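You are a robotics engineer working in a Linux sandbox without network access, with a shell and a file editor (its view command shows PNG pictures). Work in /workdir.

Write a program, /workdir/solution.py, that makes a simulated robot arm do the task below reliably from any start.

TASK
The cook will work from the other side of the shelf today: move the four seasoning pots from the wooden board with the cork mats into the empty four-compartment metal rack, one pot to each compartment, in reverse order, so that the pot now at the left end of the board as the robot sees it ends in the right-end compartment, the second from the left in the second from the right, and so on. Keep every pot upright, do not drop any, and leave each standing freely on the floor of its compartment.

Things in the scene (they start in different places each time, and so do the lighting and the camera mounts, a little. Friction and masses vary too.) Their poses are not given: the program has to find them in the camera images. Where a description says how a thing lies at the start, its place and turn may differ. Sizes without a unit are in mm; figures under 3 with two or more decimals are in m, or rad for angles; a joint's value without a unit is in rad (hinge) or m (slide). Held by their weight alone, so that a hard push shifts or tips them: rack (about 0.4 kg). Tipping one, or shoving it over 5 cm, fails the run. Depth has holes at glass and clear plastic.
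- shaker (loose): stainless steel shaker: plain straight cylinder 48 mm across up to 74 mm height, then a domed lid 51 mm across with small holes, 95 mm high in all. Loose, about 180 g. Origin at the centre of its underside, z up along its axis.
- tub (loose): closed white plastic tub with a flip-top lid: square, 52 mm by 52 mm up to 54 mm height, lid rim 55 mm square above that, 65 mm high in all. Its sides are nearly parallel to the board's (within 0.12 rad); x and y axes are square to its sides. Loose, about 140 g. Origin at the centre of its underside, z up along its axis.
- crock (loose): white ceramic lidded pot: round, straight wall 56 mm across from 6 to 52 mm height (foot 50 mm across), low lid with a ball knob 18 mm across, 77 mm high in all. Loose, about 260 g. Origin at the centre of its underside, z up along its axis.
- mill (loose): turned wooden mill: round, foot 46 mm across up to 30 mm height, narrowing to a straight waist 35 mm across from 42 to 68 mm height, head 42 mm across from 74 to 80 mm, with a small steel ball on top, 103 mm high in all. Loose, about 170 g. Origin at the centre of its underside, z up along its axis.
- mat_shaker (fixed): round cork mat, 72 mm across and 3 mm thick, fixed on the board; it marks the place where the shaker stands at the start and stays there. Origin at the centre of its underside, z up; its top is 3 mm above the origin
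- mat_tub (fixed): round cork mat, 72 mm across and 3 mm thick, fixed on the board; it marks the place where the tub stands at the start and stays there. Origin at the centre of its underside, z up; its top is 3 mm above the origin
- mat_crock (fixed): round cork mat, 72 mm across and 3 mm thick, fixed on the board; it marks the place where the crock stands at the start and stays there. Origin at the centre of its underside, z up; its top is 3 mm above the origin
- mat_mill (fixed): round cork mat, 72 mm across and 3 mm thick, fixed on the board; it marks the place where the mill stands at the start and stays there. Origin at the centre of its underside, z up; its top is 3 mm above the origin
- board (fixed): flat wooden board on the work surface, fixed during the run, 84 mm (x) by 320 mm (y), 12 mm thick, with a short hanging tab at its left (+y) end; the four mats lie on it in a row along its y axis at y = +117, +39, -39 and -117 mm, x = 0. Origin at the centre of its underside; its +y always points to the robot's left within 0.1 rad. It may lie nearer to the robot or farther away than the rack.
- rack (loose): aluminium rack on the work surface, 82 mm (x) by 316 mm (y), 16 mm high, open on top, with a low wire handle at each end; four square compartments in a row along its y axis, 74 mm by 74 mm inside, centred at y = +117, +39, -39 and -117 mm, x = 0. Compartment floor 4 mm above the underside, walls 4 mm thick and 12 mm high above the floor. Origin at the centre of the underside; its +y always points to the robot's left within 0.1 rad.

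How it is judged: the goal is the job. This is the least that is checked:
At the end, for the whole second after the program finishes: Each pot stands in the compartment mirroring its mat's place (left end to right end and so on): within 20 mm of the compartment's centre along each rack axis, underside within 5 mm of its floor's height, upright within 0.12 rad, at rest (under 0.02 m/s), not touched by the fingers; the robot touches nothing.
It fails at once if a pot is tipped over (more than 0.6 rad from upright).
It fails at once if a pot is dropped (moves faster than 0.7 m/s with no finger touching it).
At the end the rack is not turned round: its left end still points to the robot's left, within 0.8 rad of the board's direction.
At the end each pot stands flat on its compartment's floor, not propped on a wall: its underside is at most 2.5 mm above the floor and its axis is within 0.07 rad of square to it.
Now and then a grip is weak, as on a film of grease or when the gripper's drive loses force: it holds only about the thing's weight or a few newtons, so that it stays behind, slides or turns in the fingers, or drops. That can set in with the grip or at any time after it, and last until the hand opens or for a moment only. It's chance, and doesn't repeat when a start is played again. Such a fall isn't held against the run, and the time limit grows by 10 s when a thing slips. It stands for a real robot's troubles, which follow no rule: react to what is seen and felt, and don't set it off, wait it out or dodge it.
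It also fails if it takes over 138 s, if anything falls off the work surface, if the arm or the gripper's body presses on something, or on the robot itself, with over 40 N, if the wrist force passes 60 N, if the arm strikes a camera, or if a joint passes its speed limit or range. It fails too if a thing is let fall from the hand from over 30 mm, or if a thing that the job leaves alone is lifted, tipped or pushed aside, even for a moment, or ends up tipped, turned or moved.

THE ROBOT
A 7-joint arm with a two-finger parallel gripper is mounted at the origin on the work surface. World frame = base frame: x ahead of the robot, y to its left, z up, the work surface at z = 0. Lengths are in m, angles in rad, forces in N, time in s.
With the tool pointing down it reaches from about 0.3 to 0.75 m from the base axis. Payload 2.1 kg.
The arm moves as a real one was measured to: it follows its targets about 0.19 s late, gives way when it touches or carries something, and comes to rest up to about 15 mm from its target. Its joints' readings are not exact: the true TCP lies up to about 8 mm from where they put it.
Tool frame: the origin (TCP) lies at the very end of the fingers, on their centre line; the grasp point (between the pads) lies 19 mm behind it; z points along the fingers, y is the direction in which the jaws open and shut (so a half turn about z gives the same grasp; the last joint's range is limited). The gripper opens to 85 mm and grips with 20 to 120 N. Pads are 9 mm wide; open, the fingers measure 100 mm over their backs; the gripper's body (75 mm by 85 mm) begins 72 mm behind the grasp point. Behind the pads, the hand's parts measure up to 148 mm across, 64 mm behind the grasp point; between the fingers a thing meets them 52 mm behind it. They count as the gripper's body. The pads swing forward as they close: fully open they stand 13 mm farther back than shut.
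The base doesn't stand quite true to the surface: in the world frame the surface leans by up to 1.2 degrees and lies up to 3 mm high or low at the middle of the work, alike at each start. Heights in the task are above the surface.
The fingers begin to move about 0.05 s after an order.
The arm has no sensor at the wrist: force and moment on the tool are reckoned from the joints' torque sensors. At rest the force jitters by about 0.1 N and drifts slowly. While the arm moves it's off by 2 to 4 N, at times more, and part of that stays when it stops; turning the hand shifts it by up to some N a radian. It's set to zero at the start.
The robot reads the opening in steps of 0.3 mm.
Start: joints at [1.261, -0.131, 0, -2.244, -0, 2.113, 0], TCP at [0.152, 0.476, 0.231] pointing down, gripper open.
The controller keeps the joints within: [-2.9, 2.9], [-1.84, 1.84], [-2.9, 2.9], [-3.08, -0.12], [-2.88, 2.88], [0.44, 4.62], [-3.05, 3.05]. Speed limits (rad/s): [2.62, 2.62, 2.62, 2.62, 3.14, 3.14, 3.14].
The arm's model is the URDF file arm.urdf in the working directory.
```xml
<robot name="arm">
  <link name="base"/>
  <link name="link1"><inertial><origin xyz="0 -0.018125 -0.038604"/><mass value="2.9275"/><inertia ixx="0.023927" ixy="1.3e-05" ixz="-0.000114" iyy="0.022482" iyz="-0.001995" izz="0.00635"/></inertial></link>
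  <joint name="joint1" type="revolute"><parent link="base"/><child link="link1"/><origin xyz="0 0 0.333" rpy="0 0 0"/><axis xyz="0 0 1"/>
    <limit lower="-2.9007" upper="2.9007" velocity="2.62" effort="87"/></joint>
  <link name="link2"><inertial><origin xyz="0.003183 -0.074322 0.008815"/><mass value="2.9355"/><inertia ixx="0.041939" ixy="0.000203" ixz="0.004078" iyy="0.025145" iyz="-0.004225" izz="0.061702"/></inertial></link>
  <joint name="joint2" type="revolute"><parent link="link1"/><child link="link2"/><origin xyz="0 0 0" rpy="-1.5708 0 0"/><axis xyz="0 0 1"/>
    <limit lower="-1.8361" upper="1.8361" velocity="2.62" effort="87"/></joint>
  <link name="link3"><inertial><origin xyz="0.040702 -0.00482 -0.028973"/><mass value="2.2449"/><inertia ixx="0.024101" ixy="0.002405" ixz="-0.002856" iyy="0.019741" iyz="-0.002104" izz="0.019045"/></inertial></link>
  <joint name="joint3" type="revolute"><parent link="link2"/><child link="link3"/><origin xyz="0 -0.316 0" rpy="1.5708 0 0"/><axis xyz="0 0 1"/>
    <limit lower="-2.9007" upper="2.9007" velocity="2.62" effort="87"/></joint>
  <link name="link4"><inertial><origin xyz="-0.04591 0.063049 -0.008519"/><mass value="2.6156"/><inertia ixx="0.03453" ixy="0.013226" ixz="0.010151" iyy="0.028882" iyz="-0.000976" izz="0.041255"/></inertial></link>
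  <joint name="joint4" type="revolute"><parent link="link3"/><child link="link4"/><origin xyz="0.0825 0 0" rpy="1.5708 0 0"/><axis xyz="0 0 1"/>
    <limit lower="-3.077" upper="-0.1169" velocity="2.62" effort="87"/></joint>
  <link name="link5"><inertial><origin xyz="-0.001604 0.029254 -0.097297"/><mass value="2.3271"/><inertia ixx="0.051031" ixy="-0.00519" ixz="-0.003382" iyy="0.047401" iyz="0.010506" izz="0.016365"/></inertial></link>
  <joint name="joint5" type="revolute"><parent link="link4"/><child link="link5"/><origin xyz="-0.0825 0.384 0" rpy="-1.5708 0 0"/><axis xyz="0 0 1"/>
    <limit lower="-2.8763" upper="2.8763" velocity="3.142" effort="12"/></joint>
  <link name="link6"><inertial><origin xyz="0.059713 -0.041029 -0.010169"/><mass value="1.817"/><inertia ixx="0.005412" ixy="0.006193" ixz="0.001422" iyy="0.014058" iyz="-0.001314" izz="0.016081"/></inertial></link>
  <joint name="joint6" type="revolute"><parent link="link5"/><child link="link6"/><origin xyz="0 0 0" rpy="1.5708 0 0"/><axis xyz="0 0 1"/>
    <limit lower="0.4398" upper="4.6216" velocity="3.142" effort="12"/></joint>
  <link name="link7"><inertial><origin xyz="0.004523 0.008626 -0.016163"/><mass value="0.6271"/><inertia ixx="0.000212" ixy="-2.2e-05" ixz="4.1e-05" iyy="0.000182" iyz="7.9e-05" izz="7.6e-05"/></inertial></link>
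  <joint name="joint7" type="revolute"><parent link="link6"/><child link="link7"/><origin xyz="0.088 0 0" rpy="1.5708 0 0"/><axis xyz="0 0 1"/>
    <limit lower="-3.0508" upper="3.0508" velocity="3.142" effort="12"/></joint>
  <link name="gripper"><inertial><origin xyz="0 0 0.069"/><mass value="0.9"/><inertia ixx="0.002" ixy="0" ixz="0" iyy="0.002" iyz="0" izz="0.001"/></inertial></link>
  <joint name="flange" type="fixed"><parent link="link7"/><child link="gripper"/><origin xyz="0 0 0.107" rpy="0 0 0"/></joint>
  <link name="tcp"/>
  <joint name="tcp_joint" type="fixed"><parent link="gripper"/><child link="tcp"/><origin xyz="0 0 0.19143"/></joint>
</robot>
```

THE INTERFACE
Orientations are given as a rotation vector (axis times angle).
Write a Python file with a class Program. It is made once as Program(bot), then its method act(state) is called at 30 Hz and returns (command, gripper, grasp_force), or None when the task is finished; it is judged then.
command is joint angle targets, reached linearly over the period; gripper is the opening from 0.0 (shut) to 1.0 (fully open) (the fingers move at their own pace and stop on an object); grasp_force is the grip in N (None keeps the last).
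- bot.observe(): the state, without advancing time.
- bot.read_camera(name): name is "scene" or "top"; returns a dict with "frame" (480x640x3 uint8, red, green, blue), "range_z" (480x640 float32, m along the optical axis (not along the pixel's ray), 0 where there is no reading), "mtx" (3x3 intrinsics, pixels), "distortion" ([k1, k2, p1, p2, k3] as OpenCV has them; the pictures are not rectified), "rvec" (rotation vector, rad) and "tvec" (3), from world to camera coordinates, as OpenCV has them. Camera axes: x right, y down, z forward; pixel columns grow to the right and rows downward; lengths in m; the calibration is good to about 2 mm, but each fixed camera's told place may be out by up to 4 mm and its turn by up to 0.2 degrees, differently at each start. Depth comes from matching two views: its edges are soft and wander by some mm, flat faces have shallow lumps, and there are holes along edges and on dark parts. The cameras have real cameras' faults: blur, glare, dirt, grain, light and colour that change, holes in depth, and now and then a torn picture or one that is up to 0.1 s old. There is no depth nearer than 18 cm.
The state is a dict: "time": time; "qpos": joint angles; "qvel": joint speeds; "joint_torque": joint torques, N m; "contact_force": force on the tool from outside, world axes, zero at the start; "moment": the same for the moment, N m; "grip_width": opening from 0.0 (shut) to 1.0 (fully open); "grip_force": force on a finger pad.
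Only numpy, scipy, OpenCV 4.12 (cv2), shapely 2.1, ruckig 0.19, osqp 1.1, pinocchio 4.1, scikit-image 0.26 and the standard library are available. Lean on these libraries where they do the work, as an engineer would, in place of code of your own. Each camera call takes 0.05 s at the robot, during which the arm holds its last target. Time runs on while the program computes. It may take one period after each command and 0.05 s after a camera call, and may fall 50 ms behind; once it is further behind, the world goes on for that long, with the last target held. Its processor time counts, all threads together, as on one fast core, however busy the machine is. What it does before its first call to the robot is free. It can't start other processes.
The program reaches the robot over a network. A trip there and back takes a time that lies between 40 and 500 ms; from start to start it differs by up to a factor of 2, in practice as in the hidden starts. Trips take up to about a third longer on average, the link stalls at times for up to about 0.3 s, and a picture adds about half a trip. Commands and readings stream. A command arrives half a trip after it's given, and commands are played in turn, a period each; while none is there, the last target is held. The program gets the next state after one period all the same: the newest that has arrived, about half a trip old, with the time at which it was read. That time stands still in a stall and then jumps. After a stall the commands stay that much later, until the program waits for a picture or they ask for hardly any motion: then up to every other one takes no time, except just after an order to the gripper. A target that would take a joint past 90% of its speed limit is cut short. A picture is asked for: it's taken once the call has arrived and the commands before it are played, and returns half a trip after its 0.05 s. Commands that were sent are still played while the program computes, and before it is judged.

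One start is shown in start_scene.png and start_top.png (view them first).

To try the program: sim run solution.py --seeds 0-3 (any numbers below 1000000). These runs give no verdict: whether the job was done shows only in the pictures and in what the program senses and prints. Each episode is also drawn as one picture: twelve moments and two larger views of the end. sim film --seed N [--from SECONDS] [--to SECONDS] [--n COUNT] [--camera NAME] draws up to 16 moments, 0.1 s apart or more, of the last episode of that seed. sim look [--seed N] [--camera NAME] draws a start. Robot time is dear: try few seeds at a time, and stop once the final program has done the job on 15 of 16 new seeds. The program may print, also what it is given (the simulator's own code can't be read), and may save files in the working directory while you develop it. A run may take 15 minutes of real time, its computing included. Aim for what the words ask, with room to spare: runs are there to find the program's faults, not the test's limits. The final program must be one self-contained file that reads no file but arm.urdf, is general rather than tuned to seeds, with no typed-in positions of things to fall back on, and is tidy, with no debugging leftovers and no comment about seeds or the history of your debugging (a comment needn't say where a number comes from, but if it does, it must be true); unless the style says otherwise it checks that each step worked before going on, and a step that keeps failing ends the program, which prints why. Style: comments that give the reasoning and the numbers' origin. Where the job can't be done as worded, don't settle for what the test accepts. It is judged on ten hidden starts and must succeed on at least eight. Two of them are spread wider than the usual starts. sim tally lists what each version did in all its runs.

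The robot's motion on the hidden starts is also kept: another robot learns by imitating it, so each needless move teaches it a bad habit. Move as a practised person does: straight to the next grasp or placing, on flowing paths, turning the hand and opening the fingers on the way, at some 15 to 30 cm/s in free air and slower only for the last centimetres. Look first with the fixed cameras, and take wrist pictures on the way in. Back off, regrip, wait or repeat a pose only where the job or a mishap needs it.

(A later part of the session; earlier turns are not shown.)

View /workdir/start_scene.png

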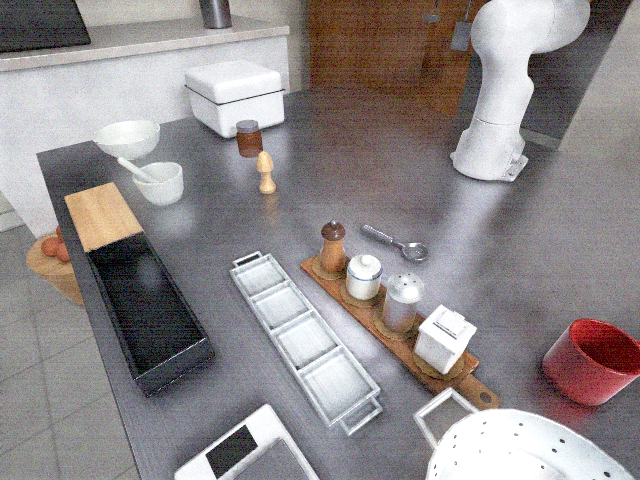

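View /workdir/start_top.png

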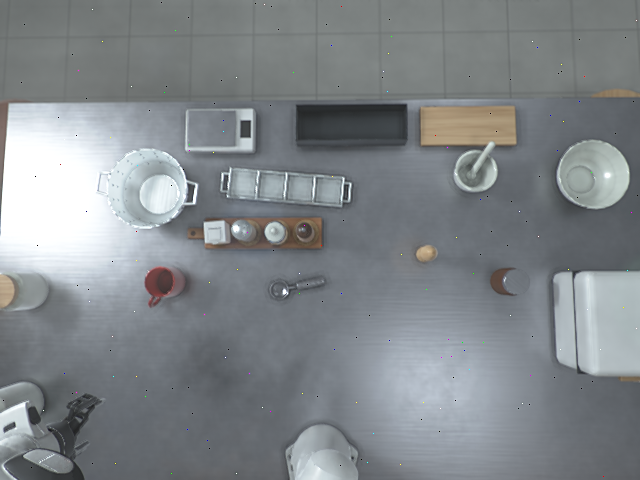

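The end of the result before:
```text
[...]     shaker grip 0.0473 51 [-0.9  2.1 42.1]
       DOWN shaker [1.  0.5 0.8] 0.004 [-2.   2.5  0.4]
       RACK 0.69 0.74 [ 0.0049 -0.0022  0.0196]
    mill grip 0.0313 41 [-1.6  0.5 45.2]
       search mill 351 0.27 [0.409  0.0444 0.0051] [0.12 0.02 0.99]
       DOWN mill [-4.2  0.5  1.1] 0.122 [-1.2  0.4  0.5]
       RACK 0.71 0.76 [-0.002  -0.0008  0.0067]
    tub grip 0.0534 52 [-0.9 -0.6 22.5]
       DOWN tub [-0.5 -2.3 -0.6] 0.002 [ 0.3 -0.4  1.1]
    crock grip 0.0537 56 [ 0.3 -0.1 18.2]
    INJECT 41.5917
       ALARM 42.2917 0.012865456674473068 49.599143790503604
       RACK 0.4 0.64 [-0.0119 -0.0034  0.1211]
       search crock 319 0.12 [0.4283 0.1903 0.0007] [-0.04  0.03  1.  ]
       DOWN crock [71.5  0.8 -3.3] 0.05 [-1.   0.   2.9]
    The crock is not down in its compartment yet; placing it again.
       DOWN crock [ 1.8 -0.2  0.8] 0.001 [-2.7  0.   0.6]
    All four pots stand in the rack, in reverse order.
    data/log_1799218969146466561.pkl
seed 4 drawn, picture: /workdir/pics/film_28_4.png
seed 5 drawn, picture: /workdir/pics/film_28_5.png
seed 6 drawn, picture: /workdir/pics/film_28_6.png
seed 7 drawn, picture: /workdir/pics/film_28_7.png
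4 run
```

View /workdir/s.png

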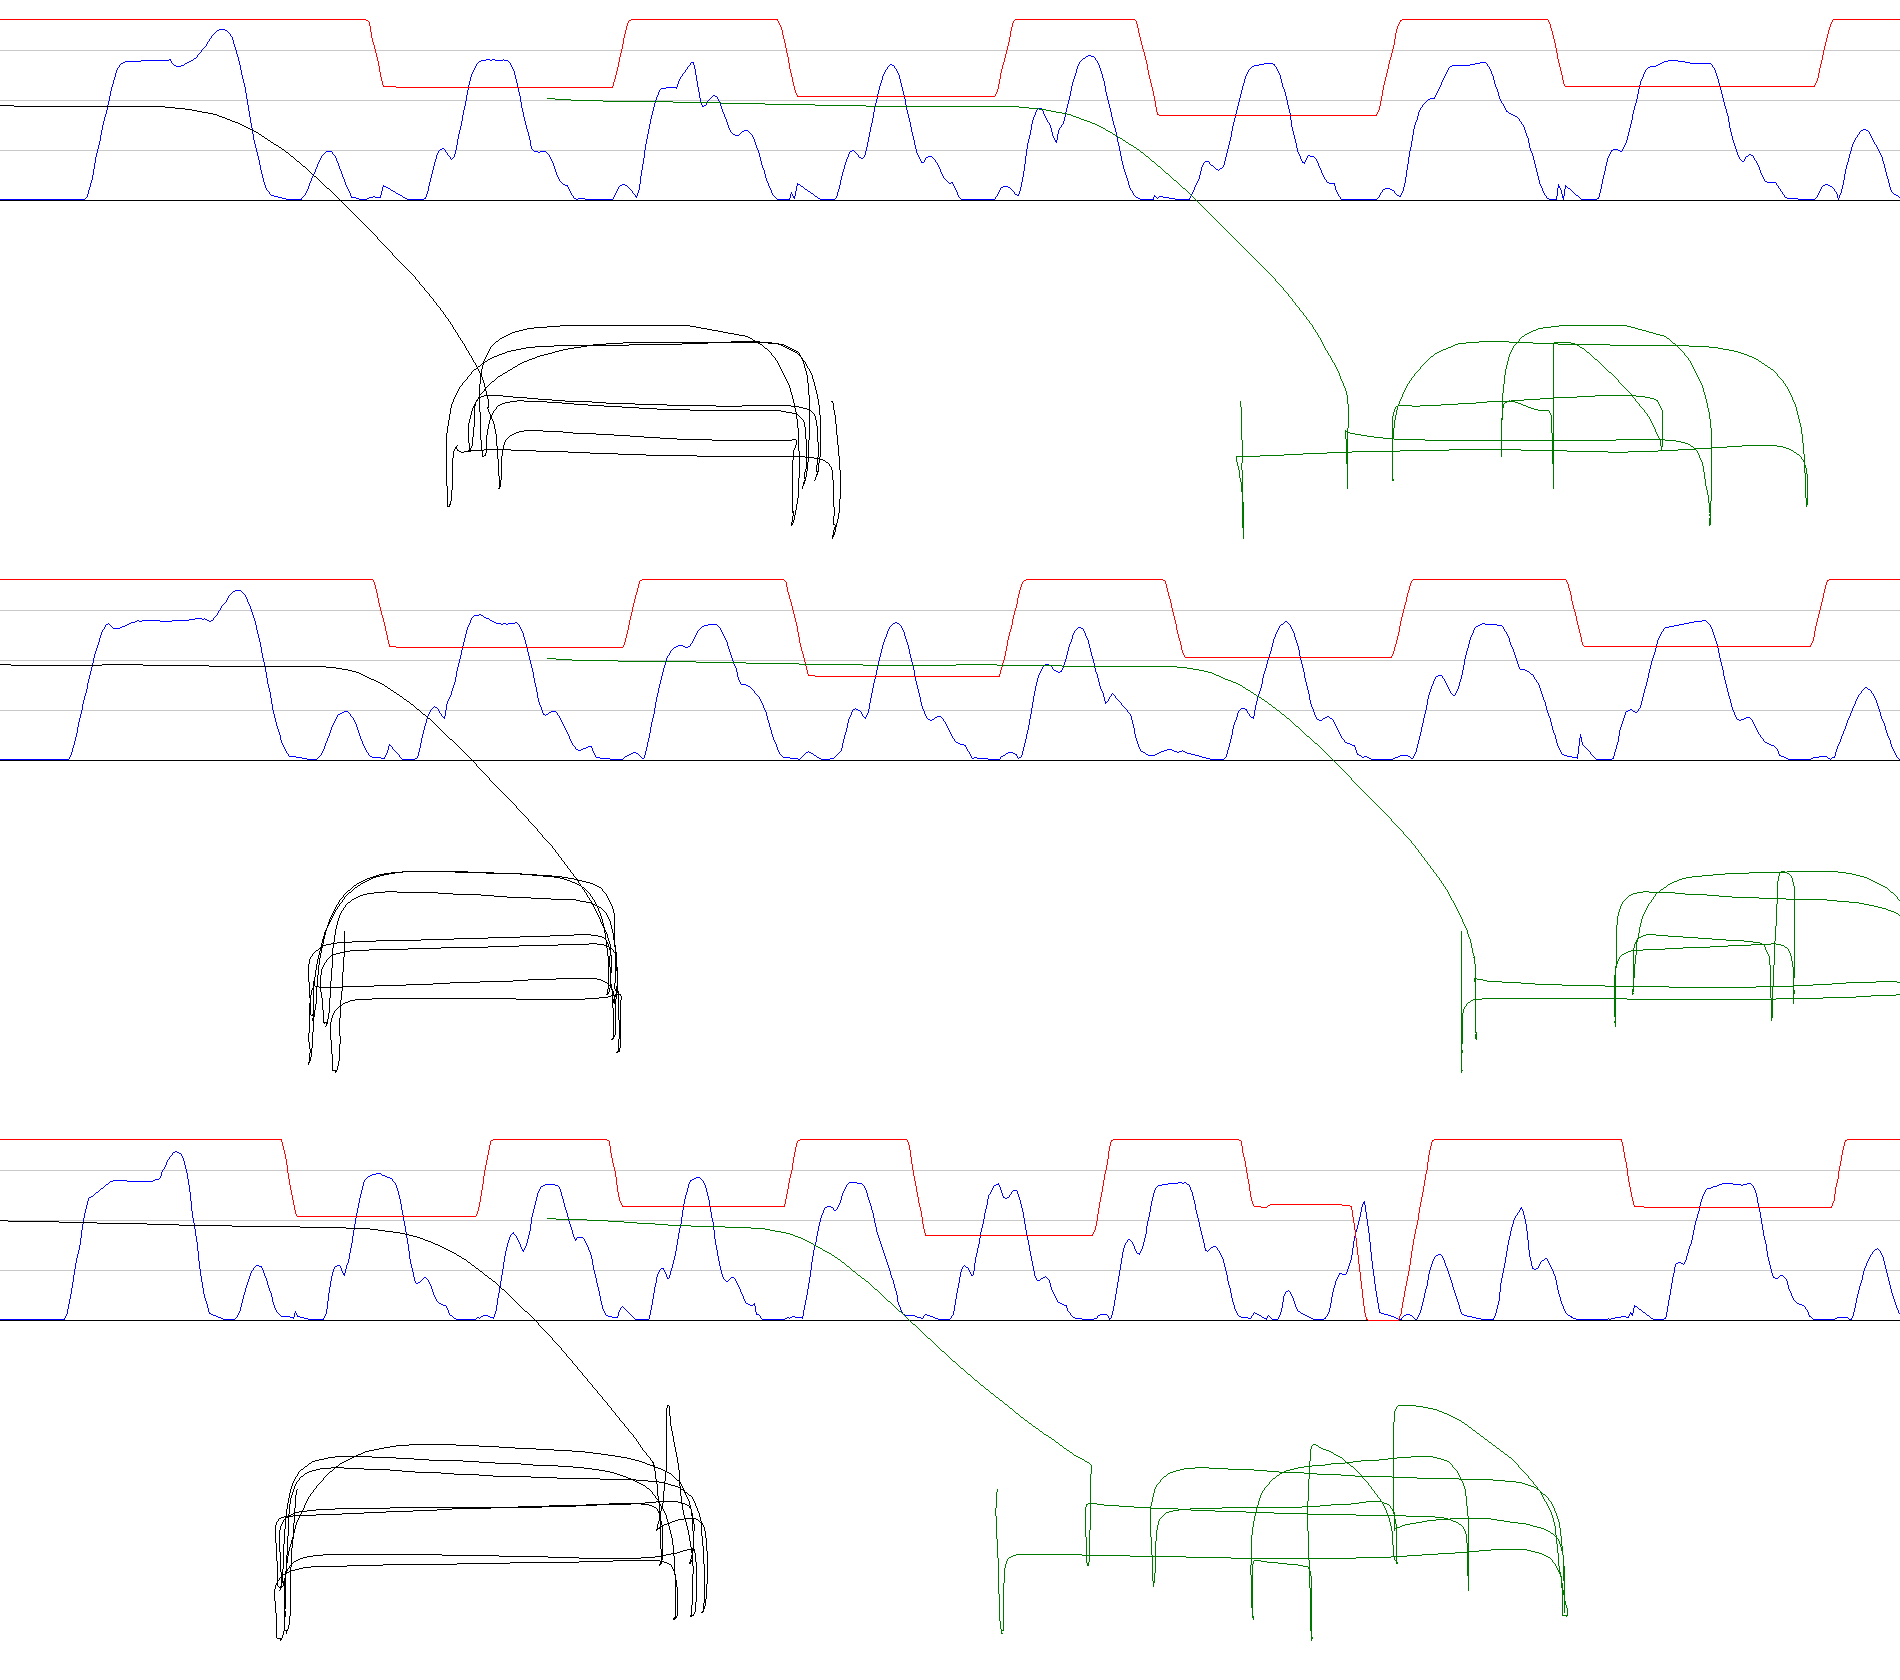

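```bash
cd /workdir; mv data/log_* old; cat > ed.py <<'E'
s=open('solution.py').read()
def rep(a,b):
    global s
    assert a in s,a
    s=s.replace(a,b)
def between(a,b,new):
    global s
    i=s.index(a);j=s.index(b,i) if b else len(s);s=s[:i]+new+s[j:]
def save(): open('solution.py','w').write(s)
E
python3 - <<'E'
from ed import *
between("# Mean robust misfit","ATTEMPTS =","""GOOD_FIT = 0.42  # mean robust misfit of points on a shape; right fits measured 0.05 to 0.3
FEW_POINTS = 150  # a pot in plain view gives over 400 points a picture

""")
rep("FAIR_FIT","GOOD_FIT");rep("len(points) < 120","len(points) < FEW_POINTS")
between("CROSS_SPEED = 0.28","FUNNEL =","""TRAVEL_SPEED = 0.27
CARRY_SPEED = 0.22
LANDING_SPEED = 0.03
TURN_SPEED = 1.0
JOINT_SPEED = 1.5  # under 60 % of the limits, as the targets run ahead of the path
SIDE_ROOM = 0.014  # kept beside things in passing
HEAD_ROOM = 0.018  # kept over them
SLIDE_ROOM = 0.014  # more under a held pot, which can slide some 30 mm and still be held
""")
rep("self.rays = None\n","self.rays = self.place = None\n")
rep("        world = (self.rays","        self.place = -np.asarray(shot[\"tvec\"]) @ rot\n        world = (self.rays")
rep("    def __init__(self, bot):\n        self.side","    def __init__(self, bot, hand):\n        self.side")
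between("        rest = np.vstack","    def without_pots","""        rest = np.vstack([top + self.top.shift, side])
        rest = rest[rest[:, 2] > 0.007]  # over three times the noise of the bare surface
        low = rest[:, 2] < LOW_THINGS
        self.low_clutter = solid_voxels(rest[low])
        clutter = solid_voxels(self.without_pots(rest[~low], margin=0.018))
        self.clutter = clutter[hand.distance(clutter) > 0.05]

""")
rep("    def candidates(",'''    def resting_places(self, pot):
        """Free, flat places for a pot, the nearest first; its own compartment counts as nearer."""
        steps = np.linspace(-0.15, 0.15, 31)
        table = np.array([pot.middle * [1, 1, 0] + [x, y, 0] for x, y in product(steps, steps)])
        room = np.minimum(cKDTree(self.low_clutter[:, :2]).query(table[:, :2])[0],
                          outside_rectangle(*self.rack.local(table).T[:2], 0.082, 0.360))
        places = np.vstack([[self.rack.slot(pot.goal, RACK_FLOOR)],
                            [self.rack.slot(i, RACK_FLOOR) for i in range(4) if i != pot.goal],
                            [self.board.slot(i, MAT_TOP) for i in range(4)],
                            table[room > pot.shape.radius + 0.005]])
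        way = np.hypot(*(places - pot.middle)[:, :2].T)
        way[0] -= 0.05
        room = cKDTree(self.obstacles(but=pot)[:, :2]).query(places[:, :2])[0]
        return [places[i] for i in way.argsort() if room[i] > pot.shape.half_width + 0.012]

    def candidates(''')
between("    def search(","    def is_home",'''    def search(self, points, pot, hand, radius):
        """Find a pot that may have moved, leaned or fallen. Returns whether it was found."""
        starts = [pot.rot, np.eye(3)] + [turn(yaw) @ pin.exp3(np.array([0, tilt, 0])) for tilt, yaw
                                         in product((0.5, np.pi / 2), np.arange(6) * np.pi / 3)]
        fits = []
        for cluster in clusters(self.candidates(points, pot, hand, radius)):
            middle = cluster.mean(axis=0) - 0.01 * UP  # the cameras see the upper side
            fits += [fit_pot(thin(cluster, 300),
                             Pot(pot.shape, middle - rot[:, 2] * pot.shape.height / 2, rot),
                             upright=False) for rot in starts]
        # A squat pot looks much the same on its side, so in doubt it is upright.
        seen, misfit = min(fits, key=lambda fit: fit[1] * (1 + 0.2 * min(fit[0].tilt, 1.2)),
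                           default=(pot, np.inf))
        print('   search', pot.shape.name, len(fits), round(misfit, 2), seen.pos.round(4), seen.rot[:, 2].round(2))  #DBG
        if misfit < GOOD_FIT:
            pot.pos, pot.rot = seen.pos, seen.rot
        return misfit < GOOD_FIT

    def update(self, points, pot, hand):
        """Bring a pot's pose up to date. A hidden pot is taken not to have moved."""
        if not self.confirm(points, pot, hand):
            self.search(points, pot, hand, radius=0.10)

''')
between("def largest_cluster","# -------",'''def clusters(points, size=0.006):
    """The three largest connected groups of points that are big enough to be a pot."""
    if len(points) < FEW_POINTS:
        return []
    cells = tuple(((points - points.min(axis=0)) / size).astype(int).T)
    grid = np.zeros(np.max(cells, axis=1) + 1, bool)
    grid[cells] = True
    labels = ndimage.label(ndimage.binary_dilation(grid), np.ones((3, 3, 3)))[0][cells]
    return [points[labels == label] for label, members in Counter(labels).most_common(3)
            if members >= FEW_POINTS]


''')
between("    def is_home","def solid_voxels",'''    def is_home(self, pot):
        return pot.stands_at(self.rack.slot(pot.goal, RACK_FLOOR))


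''')
rep("    def skin(self):",'''    def stands_at(self, place):
        """Propped on a 12 mm wall it would lean over 0.2 rad, or stand that much higher."""
        offset = self.pos - place
        return abs(offset[:2]).max() < 0.017 and offset[2] < 0.006 and self.tilt < 0.14

    def skin(self):''')
rep("    def target(self",'''    def reach(self, q, goal):
        """Joint angles at the end of a straight move from q, or None if a joint limit
        or a singular pose lies on the way."""
        pos, rot = self.pose(q)
        for share in np.linspace(0.05, 1, 20):
            on_way = pos + share * (goal.pos - pos), blend(rot, goal.rot, share)
            q, before = self.solve(q, *on_way), q
            at_pos, at_rot = self.pose(q)
            if (abs(q - before).max() > 0.35 or abs(at_pos - on_way[0]).max() > 0.002
                    or abs(at_rot - on_way[1]).max() > 0.01):
                return None
        return q

    def target(self''')
rep("def plan_hop(start, end, body, obstacles, landing=False)","def plan_hop(start, end, body, obstacles, carrying=False)");rep("0.007 * landing","0.007 if carrying else 0.0")
rep("    cross = profile(max(length, angle * CROSS_SPEED / TURN_SPEED), CROSS_SPEED, 0.7)","    speed = CARRY_SPEED if carrying else TRAVEL_SPEED\n    cross = profile(max(length, angle * speed / TURN_SPEED), speed, 0.7)")
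rep("FUNNEL * length","FUNNEL * sweep");rep("    knots = np.lin","    sweep = length + 0.05 * angle  # turning moves the fingers sideways too\n    knots = np.lin")
between("    heights = []\n","def choose_track",'''    heights = []
    for share, place in zip(np.linspace(0, 1, len(track)), track):
        pegs = body[:, :3] @ blend(start.rot, end.rot, share).T
        span = (np.hypot(*pegs[:, :2].T) + body[:, 3]).max() + SIDE_ROOM
        near = obstacles[np.hypot(*(obstacles[:, :2] - place).T) < span]
        under = cdist(place + pegs[:, :2], near[:, :2]) < body[:, 3:] + SIDE_ROOM
        tops = np.max(under * near[:, 2], axis=1, initial=RACK_TOP)
        heights.append((tops - pegs[:, 2]).max() + HEAD_ROOM)
    return ndimage.maximum_filter1d(heights, 3)


''')
rep("/ 2 + 0.15, 0, 0.3)","/ 2 + 0.3, 0, 0.3)")
between("def hand_pegs","# -------",'''def hand_pegs(start, end):
    """The underside of the hand, for safe_heights: palm, tips and knuckles, and
    also body and wrist if it leans at either end of its move."""
    gap = end.gap
    pegs = [(0, 0, -0.071, 0.02)]
    for side in (-1, 1):
        pegs += [(0, side * (gap / 2 + 0.005), -pad_setback(gap), 0.008),
                 (0, side * (gap / 2 + 0.018), -0.060, 0.020)]
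        if max(start.rot[2, 2], end.rot[2, 2]) > -np.cos(0.2):
            pegs += [(side * 0.04, 0, -0.09, 0.07), (side * 0.08, 0, -0.19, 0.08),
                     (side * 0.08, 0, -0.30, 0.08)]
    return np.array(pegs)


''')
between("def pointing_down","class Program",'''def pointing_down(yaw):
    """Tool orientation with the jaws closing along the direction yaw."""
    return turn(yaw + np.pi / 2) @ np.diag([1.0, -1.0, -1.0])


def yaw_choices(yaw, shape):
    """Directions for the jaws, starting with those nearest to straight ahead: across
    the row there is room, whereas along it the pots are only 22 mm apart."""
    yaws = yaw + np.arange(0, 2 * np.pi, np.pi / 2 if shape.square else np.pi / 6)
    return sorted((yaws + np.pi) % (2 * np.pi) - np.pi, key=abs)


def grasp_choices(pot, row_yaw):
    """Poses of the open hand round a pot, the most natural first."""
    shape, axis = pot.shape, pot.rot[:, 2]
    if pot.tilt < 0.7:
        lean = swing(UP, axis)
        pos = pot.pos + axis * (shape.tip_height - pad_setback(2 * shape.half_width))
        return [Hand(pos, lean @ pointing_down(yaw), FULL_GAP) for yaw in
                yaw_choices(yaw_of(lean.T @ pot.rot) if shape.square else row_yaw, shape)]
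    # A fallen pot is taken at its middle, slanting in from its top end. The hand then
    # leans one way to pick it up and the other way to stand it up, clear of the surface.
    jaw = np.cross(axis, UP) / np.sin(pot.tilt)
    if shape.square:
        jaw = min(pot.rot.T[:2], key=lambda side: abs(side[2]))
    below = np.cross(axis, jaw)
    below *= -np.sign(below[2])
    grasps = []
    for slant, sign in product((0.85, 1.1, 0.65), (1, -1)):
        along = np.sin(slant) * below - np.cos(slant) * axis
        rot = np.c_[np.cross(sign * jaw, along), sign * jaw, along]
        grasps.append(Hand(pot.middle + 0.004 * axis + 0.015 * along, rot, FULL_GAP))
    return grasps


def placing_choices(pot, hand, place, row_yaw):
    """Poses of a hand that holds a pot, in which the pot stands upright at a place."""
    lean = swing(pot.rot[:, 2], UP)
    jaw = lean @ hand.rot[:, 1]
    changes = [turn(yaw - np.arctan2(jaw[1], jaw[0])) @ lean
               for yaw in yaw_choices(row_yaw, pot.shape)]
    # Aiming 3 mm too low seats the pot with a few newtons.
    return [Hand(place - 0.003 * UP + change @ (hand.pos - pot.pos), change @ hand.rot, hand.gap)
            for change in changes]


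''')
rep('''            yield self.command(*pose)
            if alarm''','''            for _ in range(5):  # the path waits for a joint that is at its top speed
                yield self.command(*pose)
                if not self.arm.at_top_speed():
                    break
            if alarm''')
rep("    def learn(self",'''    def at_top_speed(self):
        return abs(self.wanted[-1] - self.wanted[-2]).max() > 0.99 * JOINT_SPEED * DT

    def learn(self''')
rep("    def rise(self",'''    def travel(self, goal):
        """Move the empty hand: straight if it is already over the goal, else in a hop."""
        here = self.wanted()
        if np.hypot(*(goal.pos - here.pos)[:2]) < 0.016 and abs(goal.rot - here.rot).max() < 0.2:
            path = plan_line(here, goal)
        else:
            path = plan_hop(here, goal, hand_pegs(here, goal), self.scene.obstacles())
        if not (yield from self.follow(path, self.bumped)):
            raise Mishap("the hand met something on its way")

    def rise(self''')
rep("self.gap, self.arm.load = FULL_GAP, 0.0","self.gap = FULL_GAP");rep('''does not open")\n''','''does not open")\n        self.arm.load = 0.0\n''')
between("    # ---- steps",None,'''    # ---- choosing

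    def workable(self, choices, q, obstacles):
        """The choices that the arm can reach from q, with their joint angles: first those
        with 6 mm of room round the open hand, then those that only just fit."""
        tight = []
        for choice in choices:
            opened = Hand(choice.pos, choice.rot, FULL_GAP)
            room = opened.distance(obstacles).min()
            if room < 0 or opened.distance(self.scene.side.place) < 0.04:
                continue
            if (there := self.arm.reach(q, choice)) is None:
                continue
            if room > 0.006:
                yield choice, there
            else:
                tight.append((choice, there))
        yield from tight

    def choose_placing(self, pot, hand, q, nearest):
        """A place and the hand's pose there, or None. The place is the pot's compartment
        if this grip allows it, unless the nearest one is asked for."""
        obstacles = self.scene.obstacles(but=pot)

        def places():
            if not nearest:
                yield self.scene.rack.slot(pot.goal, RACK_FLOOR)
            others = self.scene.resting_places(pot)
            yield from others[:2] + thin(others[2:], 8)

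        for place in places():
            choices = placing_choices(pot, hand, place, self.scene.rack.yaw)
            for end, _ in self.workable(choices, q, obstacles):
                return place, end
        return None

    def choose_grasp(self, pot):
        """The first grasp from which the pot can also be stood down."""
        for grasp, q in self.workable(grasp_choices(pot, self.scene.board.yaw),
                                      self.arm.wanted[-1], self.scene.obstacles(but=pot)):
            if self.choose_placing(pot, grasp, q, nearest=False):
                return grasp
        raise Mishap("the hand cannot get at it")

    # ---- steps

    def approach(self, pot, sight):
        """Bring the open hand round a pot."""
        grasp = self.choose_grasp(pot)
        if sight:
            # Camera and joints may disagree by over 10 mm, and the pads are only 9 mm
            # wide: measure the difference just before the tips pass the pot's top.
            top = pot.skin()[:, 2].max()
            yield from self.travel(Hand(np.r_[grasp.pos[:2], top], grasp.rot, FULL_GAP))
            yield from self.come_to_rest()
            points = self.look()
            if pot.tilt > 0.14:  # it may have rolled on
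                self.scene.update(points, pot, self.hand())
                grasp = self.choose_grasp(pot)
        yield from self.travel(grasp)
        yield from self.hold(lambda: (abs(self.miss()) < [0.004, 0.003, 0.006]).all(), 1.0, True)
        if np.linalg.norm(self.miss()) > 0.010:
            raise Mishap("the hand did not get down round it")

    def grip(self, pot):
        """Close on a pot, and check the force, the width and where the pot then is."""
        for _ in range(ATTEMPTS):
            self.gap = 0.0
            firm = yield from self.hold(lambda: self.state["grip_force"] > GRIP_FORCE / 2, 1.2)
            points = self.look()
            hand = self.hand()
            print(pot.shape.name, 'grip', round(hand.gap, 4), round(self.state['grip_force']), ((pot.pos - hand.pos) @ hand.rot * 1e3).round(1))  #DBG
            # The mill's waist is 11 mm under its full width, and the pads give 3 mm.
            if not -0.017 < hand.gap - 2 * pot.shape.half_width < 0.004:
                raise Mishap(f"the fingers closed to {1000 * hand.gap:.0f} mm")
            if firm and not self.grip_is_weak():
                # The jaws have centred the pot between them.
                pot.pos = pot.pos - hand.rot[:, 1] * ((pot.middle - hand.pos) @ hand.rot[:, 1])
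                self.scene.confirm(points, pot, hand)
                return
            print(f"The grip on the {pot.shape.name} is weak; gripping again.")
            yield from self.open_hand()
        raise Failure(f"the grip on the {pot.shape.name} stays weak")

    def carry(self, pot, end):
        """Carry the held pot and set it down. Stops early, and returns False, if a slip
        or a knock is felt."""
        hand = self.hand()
        held_pos, held_rot = (pot.pos - hand.pos) @ hand.rot, hand.rot.T @ pot.rot
        pegs = [[*(held_pos - SLIDE_ROOM * held_rot[:, 2]), pot.shape.radius]]
        if pot.tilt > 0.14:
            pegs += [[*point, 0.005] for point in (pot.skin()[::3] - hand.pos) @ hand.rot]
        path = plan_hop(self.wanted(), end, np.vstack([hand_pegs(hand, end), pegs]),
                        self.scene.obstacles(but=pot), carrying=True)

        def alarm():
            now = self.hand()
            in_air = now.pos[2] > max(hand.pos[2] + 0.005, end.pos[2] + 0.012)
            return now.gap < hand.gap - 0.005 or self.grip_is_weak() or (in_air and self.bumped())

        self.arm.load = 9.81 * pot.shape.mass
        arrived = yield from self.follow(path, alarm if not self.grip_is_weak() else self.is_empty)
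        if arrived:
            yield from self.come_to_rest()
        else:  #DBG
            print('   ALARM', self.state['time'], self.hand().gap, self.state['grip_force'])  #DBG
        hand = self.hand()
        pot.pos, pot.rot = hand.pos + hand.rot @ held_pos, hand.rot @ held_rot
        return arrived

    def deliver(self, pot):
        """Take the held pot to its compartment, or to the nearest flat place if it is
        slipping, and let go only when it is seen to stand there."""
        slipping = False
        for _ in range(ATTEMPTS):
            choice = self.choose_placing(pot, self.hand(), self.arm.wanted[-1], nearest=slipping)
            if choice is None:
                break
            place, end = choice
            arrived = yield from self.carry(pot, end)
            points = self.look()
            if self.is_empty():
                raise Mishap("it slipped out of the fingers")
            expected = pot.pos
            self.scene.update(points, pot, self.hand())
            print('   DOWN', pot.shape.name, ((pot.pos - place) * 1e3).round(1), round(pot.tilt, 3), self.scene.is_home(pot), self.state['time'])  #DBG
            if self.scene.is_home(pot) or (arrived and pot.stands_at(place)):
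                # The same picture shows the next pot, no longer hidden by this one.
                for other in self.scene.pots:
                    if other.goal == pot.goal - 1:
                        self.scene.confirm(points, other, self.hand())
                yield from self.open_hand()
                return
            slipping = slipping or self.grip_is_weak() or np.linalg.norm(pot.pos - expected) > 0.008
            print(f"The {pot.shape.name} " + ("is slipping; setting it down." if slipping
                                              else "is not down yet; placing it again."))
        raise Failure(f"the {pot.shape.name} cannot be set down")

    def find_again(self, pot):
        """Lift the open hand and look for a pot, until two pictures show it at rest.
        The arm draws back only if the scene camera cannot see the pot."""
        scene = self.scene
        yield from self.open_hand()
        yield from self.rise(max(0.13 - self.wanted().pos[2], 0.005))  # over the tallest pot
        drawn_back, last = False, None
        for _ in range(3 * ATTEMPTS):
            points = self.look()
            both = np.vstack([points, scene.top.points()]) if drawn_back else points
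            if scene.search(both, pot, self.hand(), radius=0.6 if drawn_back else 0.3):
                if last is not None and np.linalg.norm(pot.middle - last) < 0.004:
                    for other in scene.pots:  # it may have knocked them
                        if other is not pot:
                            scene.update(points, other, self.hand())
                    return
                last = pot.middle
            elif not drawn_back:
                here, drawn_back = self.wanted(), True
                yield from self.follow(plan_hop(here, self.parked, hand_pegs(here, self.parked),
                                                scene.obstacles()))
                yield from self.come_to_rest()
        raise Failure(f"the {pot.shape.name} is not to be found")

    def run(self):
        self.scene = scene = Scene(self.bot, self.hand())
        # Each camera's view of the surface is some mm off; the nearer one's is less so.
        self.arm.start(self.state["qpos"], (2 * scene.side.plane + scene.top.plane) / 3)
        self.parked = self.wanted()
        tries = Counter()
        # From left to right, each pot has a free, low way to its compartment, and
        # is the nearest on the board to the scene camera when its turn comes.
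        while pending := [pot for pot in scene.pots if not scene.is_home(pot)]:
            # A pot that has failed twice waits for the others, which may be in its way.
            pot = min(pending, key=lambda pot: tries[pot.goal] // 2)
            if tries[pot.goal] > ATTEMPTS:
                raise Failure(f"moving the {pot.shape.name} keeps failing")
            sight = not tries or pot.tilt > 0.14
            tries[pot.goal] += 1
            try:
                yield from self.approach(pot, sight)
                yield from self.grip(pot)
                yield from self.deliver(pot)
            except Mishap as mishap:
                print(f"Mishap with the {pot.shape.name}: {mishap}.")
                yield from self.find_again(pot)
            if all(map(scene.is_home, scene.pots)):
                yield from self.rise(max(pot.shape.height + 0.02 - self.wanted().pos[2], 0.0))
                points = self.look()
                for pot in scene.pots:
                    scene.update(points, pot, self.hand())
        print("All four pots stand in the rack, in reverse order.")
''')
rep("    def bumped(",'''    def grip_is_weak(self):
        return self.state["grip_force"] < GRIP_FORCE / 4

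    def is_empty(self):
        return self.hand().gap < 0.010 or self.state["grip_force"] < 0.1

    def bumped(''')
rep("self.scene = self.state = None","self.scene = self.state = self.parked = None")
rep("        seen, misfit = fit_pot(points, pot)\n","        seen, misfit = fit_pot(points, pot, upright=pot.tilt < 0.14)\n")
save()
E
cat > mk.sh <<'E'
cat solution.py logtail.py > dev.py
grep -v "print('   hand'\|print('   confirm'" solution.py | cat - logtail.py inject.py > devi.py
E
cat > inject.py <<'E'

_Q=Program
class Program(_Q):
    n=0;rng=np.random.default_rng();at=None
    def act(s,st):
        r=super().act(st)
        if r is None: return r
        if 1.6<s.arm.load<1.9:
            if s.at is None: s.at={}
            k=s.at.setdefault(s.arm.load,int(s.rng.integers(22,42)));s.n+=1
            if k<=s.n<k+4:
                if s.n==k: print('INJECT',st['time'])
                if s.n==k+3: s.at[s.arm.load]=9999
                return r[0],1.0,r[2]
        else: s.n=0
        return r
E
cat > cov.py <<'E'
from c import load
from solution import *
import time
for i in (0,3,5,9):
    T,S=load(i)
    class B:
        k=0
        def read_camera(s,n): s.k+=1;return (T if n=='top' else S)[s.k%3]
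    P=Program(B());q=np.array([1.261,-.131,0,-2.244,0,2.113,0]);t0=time.time()
    P.act(dict(time=0,qpos=q,qvel=q*0,grip_width=1,grip_force=0,contact_force=np.zeros(3)));print('first',time.time()-t0)
    P.arm.wanted.append(P.arm.reach(q,Hand(np.array([.55,0,.13]),pointing_down(0),0)))
    sc=P.scene;pot=sc.pots[0];pot.shape=SHAPES[0]
    for c in (sc.rack.slot(2,.04),(sc.rack.slot(0,.025)+sc.board.slot(0,.025))/2):
        o=''
        for y in np.arange(12)*np.pi/6:
            pot.rot=turn(y)@pin.exp3(np.array([0,1.57,0]));pot.pos=c-pot.rot[:,2]*.047;t0=time.time()
            try: P.choose_grasp(pot);o+=' ok'
            except Mishap: o+=' --'
            o+='%.1f'%(time.time()-t0)
        print(c.round(2),o)
E
OMP_NUM_THREADS=1 python3 cov.py && sh mk.sh && sim run devi.py --seeds 4-7
```

```text
first 0.38962697982788086
[0.63 0.08 0.04]  ok0.0 ok0.0 ok0.0 ok0.0 ok0.0 ok0.0 ok0.0 ok0.0 ok0.0 ok0.0 ok0.0 ok0.0
[0.54 0.22 0.02]  ok0.0 ok0.0 ok0.0 ok0.0 ok0.0 ok0.0 --0.1 ok0.0 ok0.0 ok0.0 ok0.0 ok0.0
first 0.35733890533447266
[ 0.45 -0.14  0.04]  ok0.0 ok0.0 ok0.0 ok0.0 ok0.0 ok0.0 ok0.0 ok0.0 ok0.0 ok0.0 ok0.0 ok0.0
[0.53 0.02 0.02]  --0.0 ok0.0 ok0.0 ok0.0 ok0.0 ok0.0 --0.0 ok0.0 ok0.0 --0.0 --0.0 --0.0
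first 0.3543684482574463
[0.46 0.02 0.04]  ok0.0 ok0.0 ok0.0 ok0.0 ok0.0 ok0.1 --0.0 ok0.0 ok0.0 ok0.0 ok0.0 ok0.0
[0.58 0.16 0.02]  ok0.0 ok0.0 ok0.0 ok0.0 ok0.0 ok0.0 ok0.2 ok0.0 ok0.0 ok0.0 ok0.0 ok0.0
first 0.34702539443969727
[ 0.42 -0.08  0.04]  ok0.0 ok0.0 ok0.0 ok0.0 ok0.0 ok0.0 ok0.0 ok0.0 ok0.0 ok0.0 ok0.0 ok0.0
[0.47 0.09 0.02]  --0.0 --0.0 ok0.0 ok0.0 ok0.0 ok0.0 --0.1 ok0.0 --0.0 --0.0 --0.0 --0.0
seed 4: ran (46.04 s, 1.65 s of it while the program computed)
  peaks (forces smoothed over 0.04 s; joint_speed as a share of its limit): {'wrist_N': 10.09, 'joint_speed': 0.47}
  printed:
    mill grip 0.0394 50 [ 1.4 -1.1 48. ]
    INJECT 6.8
       ALARM 7.4 0.012306088992974239 0.0
    Mishap with the mill: it slipped out of the fingers.
       search mill 14 0.09 [0.636  0.0708 0.0263] [ 0.88 -0.46  0.11]
       search mill 14 0.09 [0.6359 0.0703 0.0255] [ 0.89 -0.45  0.12]
    mill grip 0.0322 49 [-49.5  -0.7  10. ]
       DOWN mill [-5.6 -2.1 -0.4] 0.006 True 17.4
    shaker grip 0.0484 52 [ 2.1 -1.8 41.4]
    INJECT 23.9083
       ALARM 24.5417 0.017620081967213114 0.0
    Mishap with the shaker: it slipped out of the fingers.
       search shaker 14 0.09 [0.6614 0.0294 0.0257] [ 0.24 -0.95  0.2 ]
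       search shaker 14 0.1 [0.6623 0.0286 0.0258] [ 0.23 -0.96  0.19]
    Mishap with the shaker: the hand cannot get at it.
       search shaker 14 0.08 [0.6628 0.0289 0.0257] [ 0.22 -0.95  0.2 ]
       search shaker 14 0.11 [0.6626 0.0292 0.0251] [ 0.22 -0.95  0.2 ]
    tub grip 0.0531 53 [ 0.7  2.8 20.3]
       ALARM 31.275 0.052860245901639354 54.53805450783875
       DOWN tub [-27.9 -18.7  92.9] 0.007 False 31.4583
    The tub is not down yet; placing it again.
       DOWN tub [-1.3 -1.4 -0.6] 0.001 True 33.2
    crock grip 0.0534 55 [-0.8 -1.4 16.8]
       DOWN crock [ 0.3 -3.8  1.4] 0.002 True 39.8917
    Mishap with the shaker: the hand cannot get at it.
       search shaker 14 0.12 [0.6612 0.0291 0.0267] [ 0.24 -0.95  0.18]
       search shaker 14 0.13 [0.662  0.0293 0.0258] [ 0.24 -0.95  0.19]
    Mishap with the shaker: the hand cannot get at it.
       search shaker 14 0.12 [0.6626 0.0295 0.0254] [ 0.21 -0.96  0.2 ]
       search shaker 14 0.11 [0.6617 0.0294 0.0256] [ 0.23 -0.95  0.2 ]
    Mishap with the shaker: the hand cannot get at it.
       search shaker 14 0.09 [0.6617 0.0302 0.0253] [ 0.23 -0.95  0.19]
       search shaker 14 0.11 [0.6616 0.0298 0.0258] [ 0.23 -0.95  0.19]
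    Stopped: moving the shaker keeps failing.
    data/log_1799219165797284576.pkl
seed 5: ran (41.82 s, 2.18 s of it while the program computed)
  peaks (forces smoothed over 0.04 s; joint_speed as a share of its limit): {'wrist_N': 10.14, 'joint_speed': 0.42}
  printed:
    crock grip 0.054 56 [ 2.3  0.3 19.7]
       DOWN crock [-2.   0.2  2.1] 0.02 True 9.0
    mill grip 0.0397 50 [-1.1 -1.4 46.7]
    INJECT 13.5167
       ALARM 14.0833 0.012585772833723653 0.0
    Mishap with the mill: it slipped out of the fingers.
       search mill 14 0.12 [ 0.5177 -0.017   0.0482] [-0.92  0.23 -0.31]
       search mill 14 0.1 [ 0.5183 -0.0163  0.0474] [-0.93  0.22 -0.29]
    Mishap with the mill: the hand cannot get at it.
       search mill 14 0.11 [ 0.5178 -0.016   0.0474] [-0.93  0.22 -0.29]
       search mill 14 0.13 [ 0.5172 -0.0164  0.0473] [-0.92  0.23 -0.31]
    shaker grip 0.0489 52 [ 0.6 -1.3 43.1]
    INJECT 20.1583
       ALARM 20.7333 0.020696604215456677 0.0
    Mishap with the shaker: it slipped out of the fingers.
       search shaker 14 0.08 [0.5282 0.0558 0.0242] [0.19 0.98 0.01]
       search shaker 14 0.09 [0.5289 0.0557 0.0231] [0.17 0.98 0.03]
    shaker grip 0.0464 50 [-36.3   0.7  19.7]
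       ALARM 26.1917 0.0 0.0
       RACK 0.37 0.53 [ 0.002   0.0005 -0.0457]
    Mishap with the shaker: it slipped out of the fingers.
       search shaker 14 0.1 [0.5299 0.056  0.024 ] [0.17 0.98 0.01]
       search shaker 14 0.09 [0.5296 0.0562 0.0241] [0.17 0.99 0.01]
       search mill 14 0.2 [0.4948 0.0013 0.0572] [ 0.08 -0.64 -0.76]
    tub grip 0.0531 53 [ 1.1 -0.9 21.8]
       DOWN tub [-1.1 -2.7 -1.3] 0.001 True 33.85
    Mishap with the mill: the hand cannot get at it.
       search mill 14 0.09 [ 0.5165 -0.0183  0.0478] [-0.92  0.25 -0.3 ]
       search mill 14 0.12 [ 0.5165 -0.0184  0.047 ] [-0.92  0.26 -0.29]
    Mishap with the mill: the hand cannot get at it.
       search mill 14 0.12 [ 0.5168 -0.0181  0.0461] [-0.92  0.26 -0.29]
       search mill 14 0.11 [ 0.5165 -0.0186  0.0475] [-0.92  0.26 -0.3 ]
    Mishap with the shaker: the hand cannot get at it.
       search shaker 14 0.09 [0.5302 0.0559 0.0248] [0.17 0.99 0.01]
       search shaker 14 0.11 [0.5309 0.0563 0.023 ] [0.16 0.99 0.03]
    Mishap with the shaker: the hand cannot get at it.
       search shaker 14 0.1 [0.5298 0.0562 0.0243] [0.17 0.98 0.01]
       search shaker 14 0.09 [0.5299 0.0561 0.0242] [0.17 0.99 0.01]
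    Mishap with the mill: the hand cannot get at it.
       search mill 14 0.13 [ 0.5168 -0.0184  0.0467] [-0.93  0.25 -0.28]
       search mill 14 0.11 [ 0.5161 -0.0184  0.0483] [-0.91  0.26 -0.33]
    Stopped: moving the mill keeps failing.
    data/log_1799219182717303629.pkl
seed 6: ran (60.96 s, 1.84 s of it while the program computed)
  peaks (forces smoothed over 0.04 s; joint_speed as a share of its limit): {'wrist_N': 20.22, 'joint_speed': 0.47}
  printed:
    shaker grip 0.0484 52 [ 2.  -1.9 43.8]
    INJECT 6.2333
       ALARM 6.8583 0.017620081967213114 0.0
    Mishap with the shaker: it slipped out of the fingers.
       search shaker 14 0.08 [0.6485 0.16   0.043 ] [ 0.97 -0.14 -0.19]
       search shaker 14 0.07 [0.6476 0.1602 0.0433] [ 0.97 -0.14 -0.19]
       search mill 0 inf [0.4936 0.0489 0.015 ] [0. 0. 1.]
    Mishap with the shaker: the hand cannot get at it.
       search shaker 14 0.08 [0.6472 0.1603 0.043 ] [ 0.97 -0.14 -0.19]
       search shaker 14 0.08 [0.6477 0.1599 0.0436] [ 0.97 -0.14 -0.19]
    tub grip 0.0531 53 [ 2.3  2.1 19.7]
       DOWN tub [1.2 1.7 1.2] 0.001 True 14.8583
    mill grip 0.0394 50 [ 2.9  0.5 44.9]
    INJECT 19.1167
       ALARM 19.75 0.007551463700234192 0.0
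    Mishap with the mill: it slipped out of the fingers.
       search mill 14 0.09 [0.6226 0.0896 0.0209] [-0.22 -0.98 -0.  ]
       search mill 14 0.08 [0.6218 0.0898 0.0221] [-0.2  -0.98 -0.03]
    mill grip 0.0324 50 [49.4 -1.7  9.7]
       DOWN mill [-1.6 -5.6 -0.5] 0.009 False 28.6333
    crock grip 0.0534 55 [-3.6 -1.1 17.5]
       DOWN crock [-1.4 -5.5  3.9] 0.003 True 35.7833
    Mishap with the shaker: the hand cannot get at it.
       search shaker 14 0.08 [0.65   0.1674 0.0421] [ 0.96 -0.24 -0.17]
       search shaker 14 0.08 [0.6502 0.1673 0.0424] [ 0.95 -0.24 -0.17]
       search tub 0 inf [0.7002 0.0702 0.0052] [-0.  0.  1.]
       search mill 0 inf [ 6.089e-01  3.500e-02 -5.000e-04] [ 0.   -0.01  1.  ]
    Mishap with the shaker: the hand cannot get at it.
       search shaker 14 0.09 [0.6499 0.168  0.042 ] [ 0.95 -0.25 -0.17]
       search shaker 14 0.09 [0.6501 0.1673 0.0424] [ 0.96 -0.24 -0.17]
       search tub 0 inf [0.7002 0.0702 0.0052] [-0.  0.  1.]
       search mill 0 inf [ 6.089e-01  3.500e-02 -5.000e-04] [ 0.   -0.01  1.  ]
    mill grip 0.0394 50 [ 1.6  1.2 44.7]
       ALARM 43.775 0.039435421545667454 51.49560090576642
       DOWN mill [ 2.8 22.7 53.3] 0.282 False 44.1
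    The mill is slipping; setting it down.
       DOWN mill [-1.  -1.7 -1.2] 0.001 False 46.6083
    mill grip 0.0397 51 [-1.2  1.4 44. ]
       ALARM 52.4333 0.039715105386416864 51.885314414087134
       RACK 0.57 0.75 [ 0.0004  0.007  -0.0122]
       DOWN mill [-1.8 13.9 49. ] 0.304 False 52.6917
    The mill is slipping; setting it down.
       DOWN mill [ 8.3 -7.8  5.4] 0.185 False 55.3833
    The mill is slipping; setting it down.
       DOWN mill [ 6.8 -0.2  3.7] 0.005 False 57.3167
    Mishap with the shaker: the hand cannot get at it.
       search shaker 14 0.09 [0.652  0.1865 0.0413] [ 0.95 -0.28 -0.16]
       search shaker 14 0.08 [0.652  0.186  0.0419] [ 0.95 -0.27 -0.17]
    Stopped: moving the shaker keeps failing.
    data/log_1799219201525857361.pkl
seed 7: ran (42.28 s, 1.65 s of it while the program computed)
  peaks (forces smoothed over 0.04 s; joint_speed as a share of its limit): {'wrist_N': 10.81, 'joint_speed': 0.32}
  printed:
    shaker grip 0.0487 52 [ 1.4 -0.9 43.9]
    INJECT 6.1417
       ALARM 6.7417 0.019018501170960187 0.8233233709177057
    Mishap with the shaker: it slipped out of the fingers.
       search shaker 14 0.07 [0.5017 0.186  0.0008] [ 0.01 -0.01  1.  ]
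       search shaker 14 0.08 [5.010e-01 1.864e-01 2.000e-04] [ 0.02 -0.    1.  ]
    shaker grip 0.0487 52 [-0.2  0.8 42.3]
       DOWN shaker [ 1.1 -0.1 -0.1] 0.002 True 13.3417
    mill grip 0.0397 43 [ 2.6 -1.4 46.5]
    INJECT 17.5333
       ALARM 18.1417 0.00922956674473068 0.0
    Mishap with the mill: it slipped out of the fingers.
       search mill 14 0.51 [0.4108 0.0329 0.0278] [0.54 0.84 0.07]
       search mill 14 0.22 [0.4425 0.0895 0.0249] [-0.46 -0.88  0.15]
       search mill 14 0.21 [0.4427 0.0901 0.0251] [-0.46 -0.87  0.14]
    Mishap with the mill: the hand cannot get at it.
       search mill 14 0.14 [0.4431 0.0897 0.025 ] [-0.45 -0.88  0.13]
       search mill 14 0.12 [0.4439 0.0896 0.0252] [-0.47 -0.87  0.13]
    tub grip 0.0531 53 [ 1.7 -0.  23.5]
       DOWN tub [ 0.6 -1.5 -1. ] 0.0 True 30.3583
    crock grip 0.054 56 [ 0.3 -0.6 17.4]
       DOWN crock [-0.2 -3.1 -0.7] 0.001 True 36.325
    Mishap with the mill: the hand cannot get at it.
       search mill 14 0.11 [0.4437 0.0894 0.0245] [-0.45 -0.88  0.13]
       search mill 14 0.11 [0.4431 0.0892 0.0246] [-0.45 -0.88  0.14]
    Mishap with the mill: the hand cannot get at it.
       search mill 14 0.11 [0.4438 0.0894 0.0251] [-0.46 -0.88  0.13]
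       search mill 14 0.11 [0.4441 0.0893 0.0247] [-0.46 -0.88  0.13]
    Mishap with the mill: the hand cannot get at it.
       search mill 14 0.11 [0.4436 0.0895 0.0247] [-0.46 -0.88  0.13]
       search mill 14 0.09 [0.4439 0.0895 0.025 ] [-0.47 -0.87  0.14]
    Stopped: moving the mill keeps failing.
    data/log_1799219160096300159.pkl
seed 4 drawn, picture: /workdir/pics/film_32_4.png
seed 5 drawn, picture: /workdir/pics/film_32_5.png
seed 6 drawn, picture: /workdir/pics/film_32_6.png
seed 7 drawn, picture: /workdir/pics/film_32_7.png
4 run
```

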